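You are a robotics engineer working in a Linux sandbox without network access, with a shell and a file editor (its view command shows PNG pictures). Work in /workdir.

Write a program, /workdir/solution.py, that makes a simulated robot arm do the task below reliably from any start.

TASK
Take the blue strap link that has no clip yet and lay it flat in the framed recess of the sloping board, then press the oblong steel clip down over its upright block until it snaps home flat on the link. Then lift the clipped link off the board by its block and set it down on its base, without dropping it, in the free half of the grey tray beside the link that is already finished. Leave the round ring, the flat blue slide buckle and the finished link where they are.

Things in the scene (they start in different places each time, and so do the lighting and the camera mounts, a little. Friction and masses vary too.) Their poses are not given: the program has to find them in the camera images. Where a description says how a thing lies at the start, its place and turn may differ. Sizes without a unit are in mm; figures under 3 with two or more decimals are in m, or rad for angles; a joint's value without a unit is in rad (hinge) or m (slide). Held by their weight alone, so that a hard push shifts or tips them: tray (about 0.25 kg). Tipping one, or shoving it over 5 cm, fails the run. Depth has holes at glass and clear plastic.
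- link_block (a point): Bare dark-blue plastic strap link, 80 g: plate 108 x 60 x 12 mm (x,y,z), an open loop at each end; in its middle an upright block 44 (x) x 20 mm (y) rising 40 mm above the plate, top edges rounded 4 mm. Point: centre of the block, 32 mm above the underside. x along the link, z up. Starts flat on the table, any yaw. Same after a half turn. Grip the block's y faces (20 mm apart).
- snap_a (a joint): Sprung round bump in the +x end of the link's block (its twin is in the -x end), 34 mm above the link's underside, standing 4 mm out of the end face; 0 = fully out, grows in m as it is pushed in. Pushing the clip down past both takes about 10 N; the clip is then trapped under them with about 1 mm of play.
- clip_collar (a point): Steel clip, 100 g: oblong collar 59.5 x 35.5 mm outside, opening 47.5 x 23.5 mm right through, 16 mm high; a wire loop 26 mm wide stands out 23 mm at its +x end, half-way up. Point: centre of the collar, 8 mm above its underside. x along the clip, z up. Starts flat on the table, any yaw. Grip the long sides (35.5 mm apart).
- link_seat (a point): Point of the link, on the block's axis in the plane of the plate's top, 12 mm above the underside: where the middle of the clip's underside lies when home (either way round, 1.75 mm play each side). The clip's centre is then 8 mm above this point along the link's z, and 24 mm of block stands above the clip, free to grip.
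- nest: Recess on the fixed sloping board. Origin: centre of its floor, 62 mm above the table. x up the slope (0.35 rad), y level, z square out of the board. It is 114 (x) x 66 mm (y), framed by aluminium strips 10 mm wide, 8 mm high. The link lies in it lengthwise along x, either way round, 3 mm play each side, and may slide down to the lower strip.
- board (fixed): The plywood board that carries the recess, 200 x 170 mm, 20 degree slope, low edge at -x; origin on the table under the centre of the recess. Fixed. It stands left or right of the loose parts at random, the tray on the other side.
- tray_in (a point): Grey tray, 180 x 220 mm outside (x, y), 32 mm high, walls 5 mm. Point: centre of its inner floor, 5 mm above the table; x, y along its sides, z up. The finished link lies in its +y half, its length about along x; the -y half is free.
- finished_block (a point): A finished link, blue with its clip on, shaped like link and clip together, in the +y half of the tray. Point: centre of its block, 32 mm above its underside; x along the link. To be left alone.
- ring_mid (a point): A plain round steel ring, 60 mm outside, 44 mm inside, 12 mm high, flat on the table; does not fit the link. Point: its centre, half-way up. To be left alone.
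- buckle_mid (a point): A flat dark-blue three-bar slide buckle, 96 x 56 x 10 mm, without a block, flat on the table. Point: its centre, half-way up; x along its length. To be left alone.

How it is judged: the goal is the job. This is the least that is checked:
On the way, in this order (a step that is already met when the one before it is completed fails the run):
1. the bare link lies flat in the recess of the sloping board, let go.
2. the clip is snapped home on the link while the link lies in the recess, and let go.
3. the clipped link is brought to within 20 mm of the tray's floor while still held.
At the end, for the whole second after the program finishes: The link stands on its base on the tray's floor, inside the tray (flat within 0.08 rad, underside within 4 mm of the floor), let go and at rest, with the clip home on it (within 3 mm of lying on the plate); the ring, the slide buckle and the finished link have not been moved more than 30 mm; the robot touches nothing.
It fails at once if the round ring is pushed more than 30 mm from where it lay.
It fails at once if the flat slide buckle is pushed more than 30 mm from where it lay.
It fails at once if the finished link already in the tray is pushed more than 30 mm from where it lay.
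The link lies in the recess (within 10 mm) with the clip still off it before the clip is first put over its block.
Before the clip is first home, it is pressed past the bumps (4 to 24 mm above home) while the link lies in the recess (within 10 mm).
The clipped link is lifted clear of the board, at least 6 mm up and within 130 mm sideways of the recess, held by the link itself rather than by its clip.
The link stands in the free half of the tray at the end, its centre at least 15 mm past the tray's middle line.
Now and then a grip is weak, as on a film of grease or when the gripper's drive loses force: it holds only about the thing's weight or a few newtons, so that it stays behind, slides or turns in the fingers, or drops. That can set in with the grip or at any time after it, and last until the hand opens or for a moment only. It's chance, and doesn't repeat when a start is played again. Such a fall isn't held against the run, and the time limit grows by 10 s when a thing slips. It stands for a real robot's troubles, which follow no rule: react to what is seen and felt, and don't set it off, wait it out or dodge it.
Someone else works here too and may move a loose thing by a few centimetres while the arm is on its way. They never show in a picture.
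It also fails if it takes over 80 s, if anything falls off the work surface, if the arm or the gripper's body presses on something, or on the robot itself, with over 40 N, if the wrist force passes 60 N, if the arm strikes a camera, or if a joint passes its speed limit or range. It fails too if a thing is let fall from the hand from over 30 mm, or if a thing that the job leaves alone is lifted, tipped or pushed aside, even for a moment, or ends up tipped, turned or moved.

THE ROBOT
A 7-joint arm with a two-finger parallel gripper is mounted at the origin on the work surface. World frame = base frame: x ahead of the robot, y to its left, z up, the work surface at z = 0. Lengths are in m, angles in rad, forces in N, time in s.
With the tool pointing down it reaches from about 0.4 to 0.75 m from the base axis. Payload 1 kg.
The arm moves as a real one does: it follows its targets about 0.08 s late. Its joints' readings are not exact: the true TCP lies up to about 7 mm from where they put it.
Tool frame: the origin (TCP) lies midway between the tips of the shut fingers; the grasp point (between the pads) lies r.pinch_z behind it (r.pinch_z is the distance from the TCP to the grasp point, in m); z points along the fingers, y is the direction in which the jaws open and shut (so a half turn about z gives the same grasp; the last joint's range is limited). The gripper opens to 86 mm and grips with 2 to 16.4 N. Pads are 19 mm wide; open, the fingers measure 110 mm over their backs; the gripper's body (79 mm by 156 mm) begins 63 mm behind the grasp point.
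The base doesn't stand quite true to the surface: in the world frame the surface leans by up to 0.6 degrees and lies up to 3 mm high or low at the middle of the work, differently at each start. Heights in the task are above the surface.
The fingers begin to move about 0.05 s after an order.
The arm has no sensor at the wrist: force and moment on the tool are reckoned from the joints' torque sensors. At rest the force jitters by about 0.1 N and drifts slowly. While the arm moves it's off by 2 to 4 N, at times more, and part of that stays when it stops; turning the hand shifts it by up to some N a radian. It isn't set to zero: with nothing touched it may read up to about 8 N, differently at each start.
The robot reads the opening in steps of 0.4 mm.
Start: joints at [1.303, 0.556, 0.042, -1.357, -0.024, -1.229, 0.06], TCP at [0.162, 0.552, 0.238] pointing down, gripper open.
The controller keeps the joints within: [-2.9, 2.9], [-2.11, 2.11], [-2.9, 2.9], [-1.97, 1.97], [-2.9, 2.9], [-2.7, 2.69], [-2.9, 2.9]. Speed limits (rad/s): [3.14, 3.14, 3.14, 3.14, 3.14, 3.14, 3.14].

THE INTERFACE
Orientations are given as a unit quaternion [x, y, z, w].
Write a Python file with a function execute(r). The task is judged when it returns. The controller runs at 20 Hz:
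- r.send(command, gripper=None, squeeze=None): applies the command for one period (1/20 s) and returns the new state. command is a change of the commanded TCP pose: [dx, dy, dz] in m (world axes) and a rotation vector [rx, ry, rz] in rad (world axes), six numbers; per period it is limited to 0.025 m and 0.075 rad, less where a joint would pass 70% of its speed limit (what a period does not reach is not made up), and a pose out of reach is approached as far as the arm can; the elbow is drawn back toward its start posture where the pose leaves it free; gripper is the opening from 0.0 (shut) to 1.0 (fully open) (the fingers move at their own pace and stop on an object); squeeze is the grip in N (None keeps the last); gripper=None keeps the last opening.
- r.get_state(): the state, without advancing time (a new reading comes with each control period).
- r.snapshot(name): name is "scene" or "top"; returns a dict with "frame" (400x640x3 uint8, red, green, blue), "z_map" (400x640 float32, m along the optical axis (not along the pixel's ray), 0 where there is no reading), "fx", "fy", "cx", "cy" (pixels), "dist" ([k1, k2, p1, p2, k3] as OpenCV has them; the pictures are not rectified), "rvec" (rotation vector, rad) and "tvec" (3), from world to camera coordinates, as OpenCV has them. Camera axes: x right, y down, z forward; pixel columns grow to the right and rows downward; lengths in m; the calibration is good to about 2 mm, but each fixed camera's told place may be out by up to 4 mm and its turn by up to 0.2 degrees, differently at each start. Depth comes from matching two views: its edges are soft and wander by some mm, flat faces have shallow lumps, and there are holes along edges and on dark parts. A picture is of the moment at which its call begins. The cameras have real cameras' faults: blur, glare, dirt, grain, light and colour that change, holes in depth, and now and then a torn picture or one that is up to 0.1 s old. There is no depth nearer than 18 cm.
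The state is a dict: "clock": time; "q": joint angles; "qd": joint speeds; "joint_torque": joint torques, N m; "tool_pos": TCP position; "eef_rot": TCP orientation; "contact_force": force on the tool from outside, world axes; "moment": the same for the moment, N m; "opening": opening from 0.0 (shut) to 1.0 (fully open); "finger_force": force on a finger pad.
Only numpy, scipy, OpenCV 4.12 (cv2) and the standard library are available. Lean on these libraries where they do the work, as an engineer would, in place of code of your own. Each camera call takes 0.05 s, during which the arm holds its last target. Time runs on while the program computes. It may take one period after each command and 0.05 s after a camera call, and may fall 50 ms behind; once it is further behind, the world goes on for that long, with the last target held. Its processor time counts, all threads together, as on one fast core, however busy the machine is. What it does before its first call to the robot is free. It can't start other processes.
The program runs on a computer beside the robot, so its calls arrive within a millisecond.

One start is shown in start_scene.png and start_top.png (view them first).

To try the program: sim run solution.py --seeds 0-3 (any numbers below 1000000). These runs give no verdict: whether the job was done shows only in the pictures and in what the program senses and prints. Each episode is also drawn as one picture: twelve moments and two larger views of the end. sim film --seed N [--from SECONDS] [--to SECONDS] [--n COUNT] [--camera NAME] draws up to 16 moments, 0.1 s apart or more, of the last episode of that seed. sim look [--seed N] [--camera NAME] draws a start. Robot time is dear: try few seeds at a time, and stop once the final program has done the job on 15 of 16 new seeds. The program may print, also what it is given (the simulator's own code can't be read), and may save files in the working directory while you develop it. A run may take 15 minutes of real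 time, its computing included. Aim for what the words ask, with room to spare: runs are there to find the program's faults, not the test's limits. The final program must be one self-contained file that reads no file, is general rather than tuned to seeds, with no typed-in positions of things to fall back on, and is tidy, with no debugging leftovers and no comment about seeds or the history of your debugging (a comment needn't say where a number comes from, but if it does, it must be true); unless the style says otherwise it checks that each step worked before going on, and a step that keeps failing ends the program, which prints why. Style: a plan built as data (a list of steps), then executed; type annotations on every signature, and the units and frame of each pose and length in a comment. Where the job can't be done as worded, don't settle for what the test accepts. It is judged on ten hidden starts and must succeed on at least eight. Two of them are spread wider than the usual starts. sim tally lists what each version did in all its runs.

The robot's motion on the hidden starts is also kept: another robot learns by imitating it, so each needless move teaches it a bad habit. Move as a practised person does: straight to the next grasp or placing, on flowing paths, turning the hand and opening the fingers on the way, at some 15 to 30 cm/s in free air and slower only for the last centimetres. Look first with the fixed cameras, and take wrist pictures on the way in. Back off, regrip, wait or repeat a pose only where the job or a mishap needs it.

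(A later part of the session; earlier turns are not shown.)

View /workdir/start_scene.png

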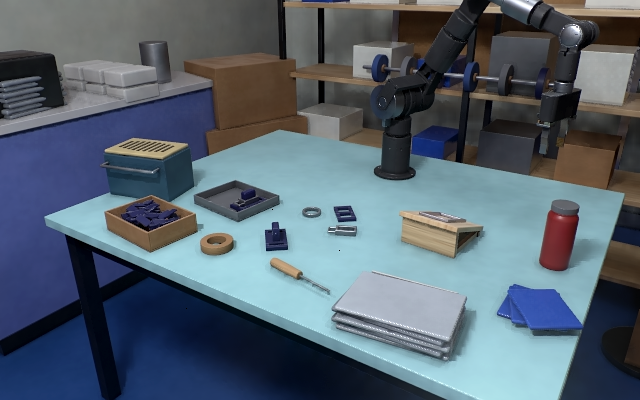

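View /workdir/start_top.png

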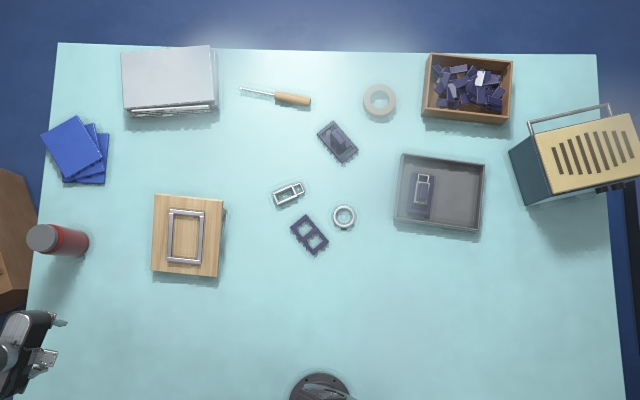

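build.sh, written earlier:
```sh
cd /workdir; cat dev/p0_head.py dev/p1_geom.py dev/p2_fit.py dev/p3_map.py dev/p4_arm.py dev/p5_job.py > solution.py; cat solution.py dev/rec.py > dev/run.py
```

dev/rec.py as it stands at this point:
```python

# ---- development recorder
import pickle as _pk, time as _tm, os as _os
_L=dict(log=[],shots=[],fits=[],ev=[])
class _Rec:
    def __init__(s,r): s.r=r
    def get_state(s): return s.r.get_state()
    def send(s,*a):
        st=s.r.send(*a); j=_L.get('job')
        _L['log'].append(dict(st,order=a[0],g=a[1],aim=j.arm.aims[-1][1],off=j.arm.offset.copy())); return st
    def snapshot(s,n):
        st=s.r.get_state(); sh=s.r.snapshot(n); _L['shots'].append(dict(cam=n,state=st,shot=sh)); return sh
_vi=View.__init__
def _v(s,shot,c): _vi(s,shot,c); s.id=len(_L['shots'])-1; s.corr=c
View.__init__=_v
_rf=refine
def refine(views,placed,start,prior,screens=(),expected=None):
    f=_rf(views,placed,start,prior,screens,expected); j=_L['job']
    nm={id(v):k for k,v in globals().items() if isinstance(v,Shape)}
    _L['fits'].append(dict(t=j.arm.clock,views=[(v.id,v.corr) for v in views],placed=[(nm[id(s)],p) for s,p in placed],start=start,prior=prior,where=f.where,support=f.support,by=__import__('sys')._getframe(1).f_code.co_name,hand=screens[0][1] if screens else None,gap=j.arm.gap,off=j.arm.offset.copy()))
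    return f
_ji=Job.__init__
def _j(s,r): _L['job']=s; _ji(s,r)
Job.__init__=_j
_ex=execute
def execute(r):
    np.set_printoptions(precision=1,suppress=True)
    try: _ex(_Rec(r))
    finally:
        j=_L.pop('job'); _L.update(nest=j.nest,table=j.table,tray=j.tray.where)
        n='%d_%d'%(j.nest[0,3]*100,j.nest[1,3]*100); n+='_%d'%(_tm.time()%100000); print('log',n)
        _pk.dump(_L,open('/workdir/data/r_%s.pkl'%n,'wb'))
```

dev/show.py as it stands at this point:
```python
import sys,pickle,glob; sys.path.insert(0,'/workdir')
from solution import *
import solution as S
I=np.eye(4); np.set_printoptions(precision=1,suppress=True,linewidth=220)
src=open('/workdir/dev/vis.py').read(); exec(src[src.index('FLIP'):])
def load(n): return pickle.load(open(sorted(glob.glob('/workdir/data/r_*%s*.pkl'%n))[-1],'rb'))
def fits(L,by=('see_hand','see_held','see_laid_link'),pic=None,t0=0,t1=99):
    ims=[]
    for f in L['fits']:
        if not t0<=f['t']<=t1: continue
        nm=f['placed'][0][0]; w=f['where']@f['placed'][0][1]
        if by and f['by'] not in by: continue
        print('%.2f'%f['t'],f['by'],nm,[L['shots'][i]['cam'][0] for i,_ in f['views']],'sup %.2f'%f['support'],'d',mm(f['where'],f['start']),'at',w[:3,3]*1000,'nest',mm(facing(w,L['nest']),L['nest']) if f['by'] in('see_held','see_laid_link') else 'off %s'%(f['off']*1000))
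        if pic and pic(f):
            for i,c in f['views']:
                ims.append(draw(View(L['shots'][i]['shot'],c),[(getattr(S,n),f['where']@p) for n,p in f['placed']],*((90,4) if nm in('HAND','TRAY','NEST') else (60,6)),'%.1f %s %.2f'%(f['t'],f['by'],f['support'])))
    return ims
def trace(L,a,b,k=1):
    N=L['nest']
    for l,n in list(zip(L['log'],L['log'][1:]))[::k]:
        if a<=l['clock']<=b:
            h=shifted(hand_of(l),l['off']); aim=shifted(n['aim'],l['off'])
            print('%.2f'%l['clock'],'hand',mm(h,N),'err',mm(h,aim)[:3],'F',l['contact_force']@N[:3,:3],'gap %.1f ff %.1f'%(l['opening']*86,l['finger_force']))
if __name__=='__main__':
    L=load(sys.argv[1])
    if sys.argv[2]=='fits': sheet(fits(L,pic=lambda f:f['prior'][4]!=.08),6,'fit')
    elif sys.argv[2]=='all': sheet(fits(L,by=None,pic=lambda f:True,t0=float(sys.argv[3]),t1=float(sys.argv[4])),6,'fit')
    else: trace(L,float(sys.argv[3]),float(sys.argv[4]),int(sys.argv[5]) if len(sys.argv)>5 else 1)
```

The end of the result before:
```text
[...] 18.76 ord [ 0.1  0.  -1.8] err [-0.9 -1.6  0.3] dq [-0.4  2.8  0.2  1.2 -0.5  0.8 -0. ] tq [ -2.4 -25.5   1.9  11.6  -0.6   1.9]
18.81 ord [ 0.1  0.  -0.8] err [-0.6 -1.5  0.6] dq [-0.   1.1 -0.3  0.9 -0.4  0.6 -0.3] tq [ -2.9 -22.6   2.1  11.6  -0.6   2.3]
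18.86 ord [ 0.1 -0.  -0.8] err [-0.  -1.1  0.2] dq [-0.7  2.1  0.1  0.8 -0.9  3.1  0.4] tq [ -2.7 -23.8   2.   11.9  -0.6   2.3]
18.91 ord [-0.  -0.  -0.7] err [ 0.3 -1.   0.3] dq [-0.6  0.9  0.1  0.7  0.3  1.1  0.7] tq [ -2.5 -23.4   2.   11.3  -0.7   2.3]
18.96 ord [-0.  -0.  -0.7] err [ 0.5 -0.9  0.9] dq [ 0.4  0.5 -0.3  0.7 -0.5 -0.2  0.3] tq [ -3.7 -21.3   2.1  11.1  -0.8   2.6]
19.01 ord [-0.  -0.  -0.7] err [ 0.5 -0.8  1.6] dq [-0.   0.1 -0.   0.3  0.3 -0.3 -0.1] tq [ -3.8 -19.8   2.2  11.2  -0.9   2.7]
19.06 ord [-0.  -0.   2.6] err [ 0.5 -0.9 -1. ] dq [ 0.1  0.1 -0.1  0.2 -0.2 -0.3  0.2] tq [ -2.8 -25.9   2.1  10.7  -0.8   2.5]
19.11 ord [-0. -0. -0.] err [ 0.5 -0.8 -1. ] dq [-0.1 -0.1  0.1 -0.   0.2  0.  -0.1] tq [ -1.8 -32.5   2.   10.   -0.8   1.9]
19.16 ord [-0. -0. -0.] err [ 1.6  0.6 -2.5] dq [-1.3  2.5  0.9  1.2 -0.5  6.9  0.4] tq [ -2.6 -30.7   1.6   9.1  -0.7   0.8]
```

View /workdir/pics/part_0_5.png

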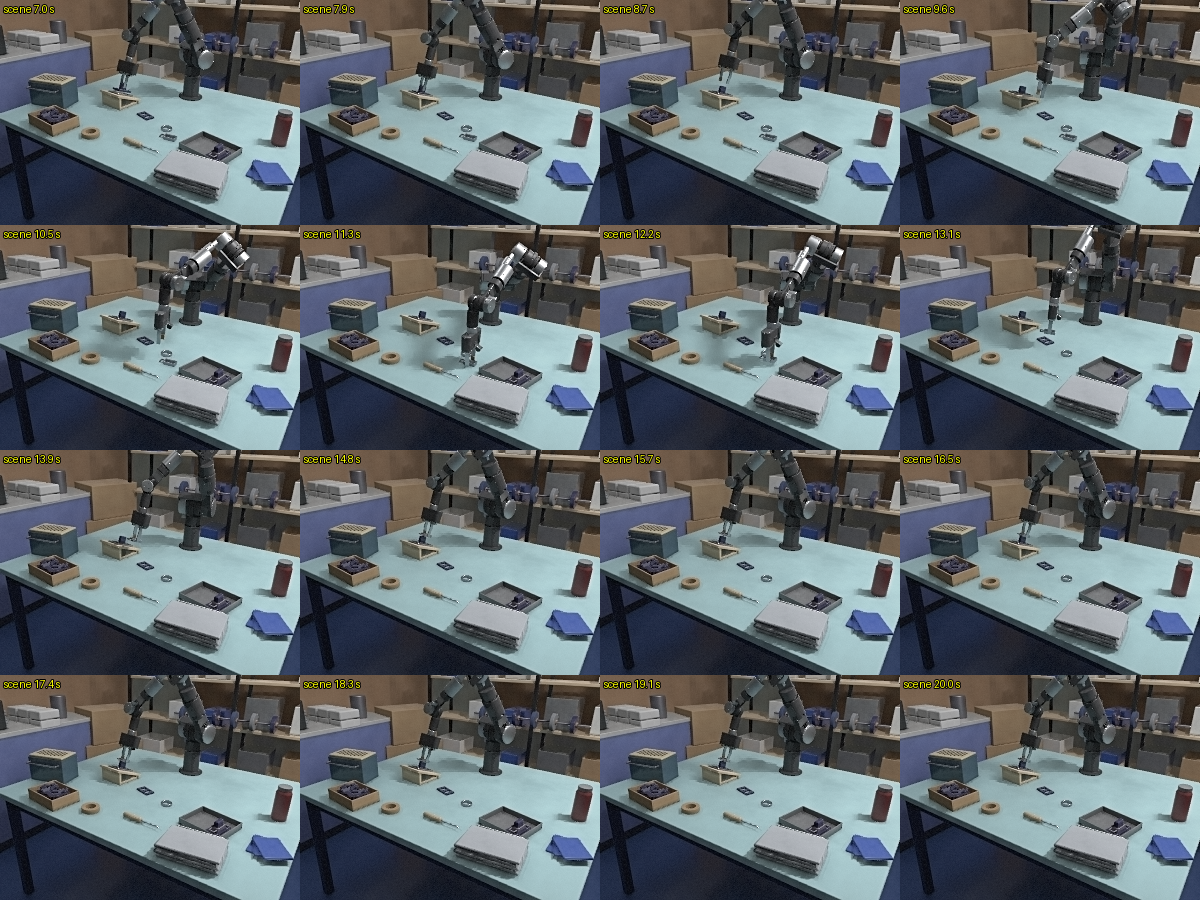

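```bash
cd /workdir; cat > dev/fk.py <<'E'
from show import *
from scipy.optimize import least_squares
AX='zyzyzyz'
def fk(q,p,sg):
    T=np.eye(4); fr=[]
    for i in range(7):
        T=T@pose(p[3*i:3*i+3]); fr.append(T); T=T@pose(turn=np.eye(3)['xyz'.index(AX[i])]*q[i]*sg[i])
    return T@pose(p[21:24],p[24:27]),fr
if __name__=='__main__':
    lg=[l for n in('16502','16479','16967','16937') for l in load(n)['log'][::15]]
    import itertools; best=[]
    for s in itertools.product((1,-1),repeat=6):
        sg=(1,)+s; Rs=[fk(l['q'],np.zeros(27),sg)[0][:3,:3].T@hand_of(l)[:3,:3] for l in lg[::4]]; best.append((np.std(Rs,0).sum(),sg,Rs[0]))
    best.sort(key=lambda a:a[0]); print([(round(b[0],3),b[1]) for b in best[:5]]); sg=best[0][1]
    p0=np.zeros(27); p0[24:]=Rotation.from_matrix(best[0][2]).as_rotvec()
    o=least_squares(lambda p:np.r_[np.ravel([difference(fk(l['q'],p,sg)[0],hand_of(l)) for l in lg]),1e-4*p[:24]],p0)
    print(o.x[:24].reshape(-1,3)*1e3,o.x[24:],np.abs(o.fun).max()); pickle.dump((o.x,sg),open('data/fk.pk','wb'))
    for n in('16502','16938','16967','16937'):
        q=np.array([l['q'] for l in load(n)['log']])
        with np.printoptions(precision=2): print(n,q.min(0),q.max(0))
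E
python3 dev/fk.py
```

```text
[(np.float64(0.0), (1, 1, 1, -1, 1, -1, 1)), (np.float64(0.854), (1, -1, 1, 1, 1, 1, 1)), (np.float64(1.318), (1, 1, -1, -1, 1, -1, 1)), (np.float64(1.385), (1, 1, 1, -1, -1, -1, 1)), (np.float64(1.408), (1, -1, -1, 1, 1, 1, 1))]
[[ -0.    0.  141.1]
 [  0.   47.1 141.1]
 [ -0.   47.1 226.6]
 [  0.  -36.3 226.6]
 [ -0.  -36.3 175.9]
 [  0.  -23.  175.9]
 [  0.  -23.  154.6]
 [ -0.    0.  154.6]] [0.  3.1 0. ] 2.2656499979937587e-05
16502 [-0.73  0.36 -0.62 -1.96 -0.27 -1.23 -0.78] [ 1.3   0.9   0.04 -1.36  0.47 -0.54  1.37]
16938 [-0.92  0.42 -0.62 -1.96 -0.02 -1.23 -1.25] [ 1.3   1.08  0.14 -1.1   0.65 -0.42  0.88]
16967 [-0.67  0.43 -0.53 -1.92 -0.21 -1.23 -1.16] [ 1.3   0.95  0.11 -1.19  0.28 -0.56  0.91]
16937 [-0.67  0.47 -0.39 -1.87 -0.24 -1.23 -0.73] [ 1.3   1.06  0.08 -0.99  0.07 -0.58  1.24]
```

```bash
cd /workdir; python3 - <<'E'
s=open('dev/rec.py').read()
s=s.replace("_L['shots'].append(dict(cam=n,state=st,shot=sh))","_L['shots'].append(dict(cam=n,state=st,shot=dict(sh,z_map=(sh['z_map']*1e4).clip(0,65000).astype(np.uint16))))")
s=s.replace("        _pk.dump(_L,open(","        sh=_L['shots']; _L['shots']=sh[:45]; _L['more']=len(sh)\n        for k in range(45,len(sh),45): _pk.dump(sh[k:k+45],open('/workdir/data/m_%s_%d.pkl'%(n,k),'wb'))\n        _pk.dump(_L,open(")
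s=s.replace("        st=s.r.send(*a);","        if s.r.get_state()['clock']>_STOP: raise SystemError('dev stop')\n        st=s.r.send(*a);").replace("class _Rec:","_STOP=50\nclass _Rec:")
open('dev/rec.py','w').write(s)
s=open('dev/show.py').read()
s=s.replace("def load(n): return pickle.load(open(sorted(glob.glob('/workdir/data/r_*%s*.pkl'%n))[-1],'rb'))","""def load(n):
    fn=sorted(glob.glob('/workdir/data/r_*%s*.pkl'%n))[-1]; L=pickle.load(open(fn,'rb'))
    for k in range(45,L.get('more',0),45): L['shots']+=pickle.load(open(fn.replace('/r_','/m_')[:-4]+'_%d.pkl'%k,'rb'))
    for s in L['shots']:
        if s['shot']['z_map'].dtype==np.uint16: s['shot']['z_map']=s['shot']['z_map'].astype(np.float32)/1e4
    return L""")
open('dev/show.py','w').write(s)
E
sh dev/build.sh; sed 's/^_STOP=50/_STOP=17/' dev/run.py > dev/run2.py; sim run dev/run2.py --seeds 5-5 | grep -e log -e stop; f=$(ls data/r_37*); python3 - <<'E'
import sys; sys.path.insert(0,'dev')
from show import *
L=load('37_-29'); N=L['nest']
for l,n in list(zip(L['log'],L['log'][1:]))[::4]:
    if l['clock']>2.5:
        print('%.2f'%l['clock'],mm(shifted(hand_of(l),l['off']),N),mm(hand_of(l),n['aim']),np.round(l['q'],2).tolist())
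fits(L)
E
```

```text
seed 5: stopped at 17.05 s: the program stopped with an error, or used up its computing time (17.05 s, 0.2 s of it while the program computed)
        if s.r.get_state()['clock']>_STOP: raise SystemError('dev stop')
    SystemError: dev stop
    link stop 1.8879708474922596
    clip stop 40.01631537853097
    log 37_-29_17391
2.70 [ 62.4 417.6  75.   54.3 346.1 325.3] [-7.2 17.4  3.8 -1.5 -3.7 52.2] [0.5, 0.56, -0.32, -1.7, 0.22, -0.91, -0.11]
2.90 [ 93.1 376.6  55.4  28.7 348.5 188. ] [-9.7 15.   3.9 -3.1 -2.6 46. ] [0.39, 0.61, -0.32, -1.64, 0.23, -0.93, -0.08]
3.10 [124.2 334.4  36.1   4.  348.4  62.3] [-11.5  11.2   4.5  -5.9  -2.9  36.9] [0.28, 0.67, -0.31, -1.56, 0.24, -0.95, -0.05]
3.35 [151.1 295.9  16.6 -11.4 358.2 -46.9] [-16.3  10.9   3.5  -2.7   7.3  26.6] [0.17, 0.72, -0.29, -1.48, 0.24, -0.98, -0.01]
3.55 [ 184.6  256.6   -4.4  -26.3  349.9 -126.9] [-14.2  10.5   3.2  -3.5  -0.3  21.5] [0.07, 0.79, -0.26, -1.37, 0.23, -1.01, 0.02]
3.75 [ 214.6  218.7  -27.1  -35.   346.7 -182.6] [-11.8   9.4   8.8  -2.4  -2.6  12.7] [-0.03, 0.86, -0.22, -1.25, 0.2, -1.05, 0.04]
4.00 [ 226.3  198.1  -62.6  -35.8  347.5 -203.5] [-2.9  6.9 14.5  0.4 -1.3  7.8] [-0.08, 0.93, -0.18, -1.18, 0.18, -1.05, 0.05]
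4.20 [ 217.   190.1  -98.2  -40.3  349.1 -211.1] [ 1.6  0.2  7.8 -2.9  0.1  0.2] [-0.11, 0.98, -0.16, -1.19, 0.17, -0.99, 0.06]
4.40 [ 208.4  190.9 -115.4  -39.8  352.9 -210.6] [-0.7  0.5  0.1 -3.   3.9  0.8] [-0.11, 0.99, -0.14, -1.21, 0.15, -0.95, 0.07]
4.70 [ 209.6  184.9 -116.2  -40.6  351.9 -211.6] [-0.2 -0.5 -2.3 -3.5  2.9 -0.4] [-0.12, 0.99, -0.12, -1.21, 0.14, -0.95, 0.08]
4.90 [ 207.9  184.9 -118.1  -40.7  355.3 -211.6] [-1.1 -0.7 -4.6 -3.9  6.3 -0.4] [-0.13, 0.99, -0.11, -1.22, 0.12, -0.94, 0.09]
5.10 [ 208.5  185.  -111.9  -40.1  358.  -212.7] [ -2.6  -1.  -14.5  -3.5   9.   -1.3] [-0.14, 0.98, -0.09, -1.22, 0.11, -0.95, 0.09]
5.30 [ 218.3  180.8  -78.2  -37.7  338.5 -208.6] [10.9 10.6 -8.9 -0.8 -0.9 -2.6] [-0.15, 0.92, -0.09, -1.24, 0.1, -0.97, 0.09]
5.50 [ 194.3  157.8  -39.1  -33.9  316.3 -185.2] [ 11.1  13.5 -10.3  -2.9  18.8  -4.7] [-0.18, 0.81, -0.09, -1.38, 0.1, -0.92, 0.02]
5.70 [ 167.6  129.3   -0.6  -28.6  256.1 -151.8] [ 12.7  12.7  -7.8  -4.   23.2 -10.6] [-0.23, 0.69, -0.1, -1.55, 0.12, -0.82, -0.09]
5.90 [ 133.3   97.    30.6  -24.6  183.6 -111.2] [ 13.5  10.1  -4.3  -7.6  25.2 -15.5] [-0.3, 0.57, -0.1, -1.71, 0.15, -0.7, -0.25]
6.10 [ 93.8  66.1  50.7 -15.9 110.1 -66.4] [ 14.1   9.8  -2.3  -6.7  23.7 -14.1] [-0.43, 0.48, -0.07, -1.87, 0.21, -0.58, -0.45]
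6.30 [ 54.5  39.4  64.6  -2.2  47.8 -24.8] [14.4 12.5 -3.2  1.2 15.9 -5.3] [-0.51, 0.43, -0.13, -1.96, 0.42, -0.52, -0.8]
6.50 [ 23.6  10.3  77.3  -8.7   6.7 -11. ] [11.7  3.5  3.1 -7.8 -1.6 -5.9] [-0.5, 0.46, -0.31, -1.96, 0.68, -0.56, -1.17]
6.70 [ 5.6 -0.9 68.2 -6.5 -2.6 -2.2] [ 4.3 -1.1 10.6 -6.4 -3.4 -1.8] [-0.5, 0.51, -0.4, -1.96, 0.84, -0.58, -1.38]
6.90 [ 2.3 -1.3 47.9 -4.6 -0.8 -0.2] [ 1.3 -1.3  4.  -4.6 -0.8 -0.2] [-0.51, 0.56, -0.4, -1.96, 0.92, -0.56, -1.46]
7.20 [-2.7  0.2 38.9 -0.5  5.7 -3.5] [-3.8 -0.2 -0.4 -0.5  5.7 -3.6] [-0.51, 0.58, -0.4, -1.96, 0.94, -0.56, -1.47]
7.40 [ 0.4  2.5 32.1  2.6  7.1 -5.8] [-3.1  1.4 -0.5  2.6  7.1 -5.9] [-0.51, 0.6, -0.39, -1.96, 0.94, -0.55, -1.47]
7.60 [ 3.2  2.4 29.4  1.2  3.9 -1. ] [-0.3  1.3 -1.9  1.2  3.9 -1.1] [-0.51, 0.6, -0.38, -1.95, 0.95, -0.54, -1.48]
7.80 [ 4.   1.8 27.8 -0.9  1.9  0.7] [ 0.5  0.7  0.7 -0.9  1.9  0.7] [-0.51, 0.6, -0.38, -1.95, 0.96, -0.54, -1.49]
8.00 [ 3.3  2.  22.   2.8  2.4 -1.3] [-0.2  0.9 -1.   2.8  2.4 -1.4] [-0.51, 0.62, -0.37, -1.95, 0.97, -0.53, -1.5]
8.20 [ 5.3  1.3 21.2 -1.   3.  -1.8] [-0.2  0.2 -4.2 -1.   3.  -1.9] [-0.51, 0.62, -0.37, -1.95, 0.97, -0.53, -1.5]
8.40 [ 2.9  2.9 32.2  5.6  9.1 -3.8] [ -2.6   1.7 -16.4   5.6   9.1  -3.9] [-0.5, 0.6, -0.4, -1.95, 0.94, -0.56, -1.47]
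8.60 [ 6.6  3.2 70.8 -4.4  2.1 -9.9] [-1.9 -6.  -8.8 -2.4 -0.5  1.5] [-0.44, 0.53, -0.47, -1.95, 0.87, -0.62, -1.39]
8.80 [ 16.   23.7  82.6  -7.7   5.3 -26.6] [ -2.3 -14.7   2.6  -0.   -4.5  16.2] [-0.33, 0.51, -0.53, -1.95, 0.85, -0.63, -1.29]
9.00 [ 32.6  70.9  72.9 -14.2  16.6 -95. ] [  1.2 -17.1   5.    9.5 -13.   37.3] [-0.12, 0.55, -0.63, -1.95, 0.9, -0.62, -1.13]
9.20 [  40.5  123.4   58.2  -31.6   53.5 -215. ] [ -2.9 -16.4   3.   13.8  -4.5  46.6] [0.1, 0.61, -0.71, -1.95, 0.92, -0.6, -0.86]
9.40 [  56.1  172.6   44.7  -60.4   84.  -361.4] [  1.7 -17.1   2.5  12.7  -9.2  56.2] [0.29, 0.7, -0.8, -1.89, 0.92, -0.64, -0.55]
9.60 [  69.7  223.3   30.9  -90.3  123.3 -527.8] [  4.3 -16.6   1.7  12.4  -8.6  61.8] [0.45, 0.81, -0.88, -1.81, 0.93, -0.72, -0.22]
9.80 [  83.6  274.7   16.8 -119.4  162.6 -706.7] [  6.5 -14.7   0.8  14.   -7.9  59.6] [0.55, 0.91, -0.92, -1.71, 0.93, -0.82, 0.11]
10.00 [  98.2  321.9    5.4 -154.5  197.1 -880.6] [ 11.9 -15.1   2.6  11.1 -12.5  54.7] [0.61, 0.97, -0.92, -1.6, 0.89, -0.91, 0.43]
10.25 [  112.8   367.5    -6.8  -187.    229.2 -1047.2] [ 18.4 -15.1   3.9   8.5 -14.8  38.9] [0.63, 1.02, -0.9, -1.48, 0.85, -0.99, 0.73]
10.45 [  125.4   424.1   -22.   -204.9   265.1 -1169.5] [ 14.1 -11.2   2.1   7.2  -6.1  39.4] [0.65, 1.06, -0.84, -1.36, 0.82, -1.06, 1.0]
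10.65 [  138.9   472.8   -37.4  -221.5   283.8 -1265. ] [14.1 -8.4  8.   6.1 -4.5 23.8] [0.65, 1.09, -0.78, -1.23, 0.78, -1.1, 1.22]
10.90 [  139.    506.3   -66.9  -231.2   294.9 -1307.4] [ 3.7 -2.7 12.7  1.1 -1.4  9.2] [0.64, 1.13, -0.71, -1.16, 0.74, -1.09, 1.35]
11.10 [  131.2   514.7   -96.2  -230.2   297.9 -1312.6] [-2.7  1.2  6.4  0.8  1.8  6.3] [0.62, 1.15, -0.64, -1.16, 0.7, -1.03, 1.38]
11.30 [  123.4   510.2  -110.5  -242.2   299.  -1315.6] [ 1.1 -2.2 -3.5 -8.3 -3.6  1.3] [0.6, 1.15, -0.58, -1.18, 0.65, -0.99, 1.41]
11.65 [  127.3   513.7  -109.9  -237.5   298.3 -1317.2] [ 0.8 -1.5 -1.6 -4.3 -1.2  0.6] [0.59, 1.13, -0.54, -1.19, 0.61, -0.97, 1.43]
11.85 [  123.4   509.8  -106.5  -238.7   299.3 -1318.6] [ 1.5 -2.  -7.5 -5.7 -0.9 -1. ] [0.57, 1.11, -0.5, -1.2, 0.56, -0.96, 1.46]
12.05 [  134.    509.    -82.9  -226.8   292.8 -1314.3] [-7.7  6.6 -4.7  5.5  1.3  0.3] [0.56, 1.05, -0.47, -1.22, 0.51, -0.97, 1.48]
12.25 [  125.4   471.9   -62.4  -229.8   290.3 -1288.2] [-13.7  10.   -4.1  -5.9   4.6 -23.2] [0.53, 0.98, -0.45, -1.32, 0.47, -0.94, 1.41]
12.45 [  113.3   421.9   -44.1  -214.2   269.7 -1204.4] [-11.9  11.7  -2.6  -7.8   8.  -42.1] [0.49, 0.89, -0.43, -1.47, 0.42, -0.85, 1.28]
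12.65 [  100.2   373.2   -27.1  -190.3   240.3 -1073.8] [-10.8  13.7  -2.5  -9.3  10.9 -53.7] [0.44, 0.8, -0.4, -1.61, 0.36, -0.75, 1.11]
12.85 [  87.1  323.8   -9.9 -161.7  203.8 -912.9] [ -8.5  15.3  -2.5 -10.4  12.5 -61.8] [0.37, 0.71, -0.38, -1.75, 0.3, -0.65, 0.91]
13.05 [  73.8  274.3    7.2 -130.1  163.3 -733.7] [ -5.8  16.5  -2.6 -11.2  13.  -65.2] [0.28, 0.62, -0.35, -1.88, 0.25, -0.54, 0.68]
13.25 [  60.5  229.1   23.8  -95.8  127.  -553.7] [ -4.9  21.   -3.3 -10.5  18.2 -68.3] [0.21, 0.56, -0.38, -1.96, 0.33, -0.47, 0.32]
13.45 [  54.9  194.8   36.7  -70.8   90.1 -429.7] [   1.3   38.5   -6.7  -14.2   20.3 -115.5] [0.21, 0.57, -0.51, -1.96, 0.57, -0.47, -0.12]
13.65 [  42.6  159.8   48.8  -51.4   67.9 -310.7] [   5.4   52.4  -12.4  -21.3   30.2 -142.3] [0.18, 0.6, -0.65, -1.97, 0.8, -0.53, -0.56]
13.85 [  28.9  112.2   65.5  -37.    38.2 -192.9] [  10.3   53.   -13.   -25.9   24.2 -131.8] [0.09, 0.61, -0.76, -1.97, 0.98, -0.61, -0.97]
14.05 [  10.6   60.5   80.3  -37.5   22.9 -130.1] [   6.5   39.7   -8.7  -35.2   19.9 -118.3] [-0.07, 0.59, -0.76, -1.97, 1.0, -0.66, -1.21]
14.25 [  -1.4   32.3   82.   -30.    15.2 -104.1] [   2.    31.7    2.7  -29.9   15.1 -104.5] [-0.2, 0.58, -0.72, -1.96, 1.0, -0.68, -1.34]
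14.45 [ -1.5  27.9  66.2 -23.8  11.3 -93.8] [  2.4  28.3  -1.6 -23.7  11.3 -94.8] [-0.24, 0.61, -0.68, -1.96, 1.05, -0.66, -1.4]
14.75 [ -1.6  26.1  58.2 -24.1  13.9 -84.4] [  2.3  27.2  -4.6 -24.1  13.9 -85.2] [-0.25, 0.63, -0.68, -1.96, 1.07, -0.66, -1.43]
14.95 [ -2.6  23.7  53.8 -22.   12.8 -80.8] [  1.3  24.9  -3.7 -22.   12.8 -81.5] [-0.27, 0.64, -0.67, -1.96, 1.08, -0.65, -1.45]
15.15 [ -2.9  22.9  52.1 -21.4  11.2 -79.6] [  1.   24.1 -10.2 -21.4  11.2 -80.3] [-0.28, 0.64, -0.66, -1.96, 1.09, -0.65, -1.46]
15.35 [ -4.3  21.4  57.8 -20.8  14.9 -74.2] [ -0.4  22.6  -8.  -20.8  14.9 -74.9] [-0.27, 0.63, -0.67, -1.95, 1.07, -0.66, -1.46]
15.55 [ -2.7  20.9  61.5 -19.7   9.4 -68.2] [  1.2  22.1  -4.4 -19.7   9.4 -68.9] [-0.27, 0.63, -0.68, -1.95, 1.07, -0.67, -1.46]
15.75 [ -3.2  19.3  62.6 -19.6   8.2 -61.8] [  0.8  20.5  -3.2 -19.6   8.2 -62.5] [-0.28, 0.63, -0.68, -1.95, 1.07, -0.67, -1.47]
16.05 [ -3.9  16.7  62.7 -19.6   7.1 -58.9] [ -0.6  17.9  -0.1 -19.6   7.1 -59.8] [-0.29, 0.62, -0.68, -1.95, 1.07, -0.68, -1.48]
16.25 [ -0.6  15.2  58.2 -17.4   2.1 -55.4] [  1.9  16.6   0.9 -17.4   2.1 -56.5] [-0.3, 0.63, -0.66, -1.94, 1.08, -0.67, -1.49]
16.45 [ -2.3  14.1  53.5 -17.6   6.5 -56.3] [  0.2  15.4  -2.6 -17.6   6.5 -57.4] [-0.31, 0.64, -0.65, -1.94, 1.08, -0.67, -1.5]
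16.65 [ -2.8  13.   53.6 -18.2   6.2 -56.7] [ -0.3  14.4  -2.5 -18.2   6.2 -57.8] [-0.31, 0.64, -0.65, -1.94, 1.08, -0.67, -1.5]
16.85 [ -2.2  12.6  53.6 -18.7   4.8 -55.8] [  0.3  14.   -2.5 -18.7   4.8 -56.9] [-0.31, 0.64, -0.65, -1.94, 1.08, -0.67, -1.5]
4.55 see_hand HAND ['s', 't'] sup 0.73 d [-0.8 -3.1 -2.9  0.   0.  -0. ] at [ 636.9 -145.4   24.1] nest off [0. 0. 0.]
7.10 see_hand HAND ['s', 't'] sup 0.61 d [ 1.2  0.8  1.6  0.  -0.   0. ] at [ 362.9 -296.1   96.2] nest off [ 0.5 -5.   2.9]
7.10 see_held LINK ['s', 't'] sup 0.54 d [-2.6 -1.1  2.2  0.   2.2 -0.1] at [ 366.2 -297.5   76. ] nest [-4.9 -1.2 21.3 -1.2  4.2 -1.8]
7.10 see_held LINK ['s', 't'] sup 0.58 d [-0.4 -0.7 -1.1 -0.   7.8  0.1] at [ 365.6 -298.4   76.4] nest [-5.3 -2.3 21.9 -1.2  9.8 -1.6]
11.40 see_hand HAND ['s', 't'] sup 0.68 d [-0.2 -1.2  1.2 -0.   0.   0. ] at [601.5 191.3   1.8] nest off [ 0.2 -5.   2.7]
11.40 see_laid_link LINK ['s', 't'] sup 0.64 d [ 0.5  1.4  0.6 19.  -4.4  1.7] at [ 375.7 -297.4   57.4] nest [-2.5 -0.1  0.6 19.  -4.4  1.7]
14.60 see_hand HAND ['s', 't'] sup 0.64 d [-0.3  0.6 -0.2 -0.   0.   0. ] at [ 358.7 -268.   115.7] nest off [-1.4 -4.9  1.4]
14.60 see_held CLIP ['s', 't'] sup 0.45 d [0.6 0.8 1.  0.  0.1 0.3] at [ 361.1 -267.8  114.6] nest [ -0.2  28.   60.4 -23.8  13.1 -90. ]
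14.60 see_held CLIP ['s', 't'] sup 0.45 d [-0.2  0.1  2.   0.  94.   0. ] at [ 362.8 -267.3  115.8] nest [  1.7  28.7  60.9 -26.8 -53.  -89.5]
15.95 see_hand HAND ['s', 't'] sup 0.65 d [ 1.  -0.7  0.6  0.  -0.   0. ] at [ 355.7 -277.3  115.2] nest off [-1.8 -4.9  1. ]
15.95 see_held CLIP ['s', 't'] sup 0.41 d [ 0.6  0.2  0.7 -0.  -1.3 -0.3] at [ 358.5 -276.8  115. ] nest [ -1.4  18.7  61.4 -19.7   6.5 -60.5]
15.95 see_held CLIP ['s', 't'] sup 0.42 d [-0.6  0.4  0.7 -0.  33.3 -0.1] at [ 360.  -277.   115.1] nest [  0.1  18.7  60.9 -21.1 -38.9 -59.7]
```

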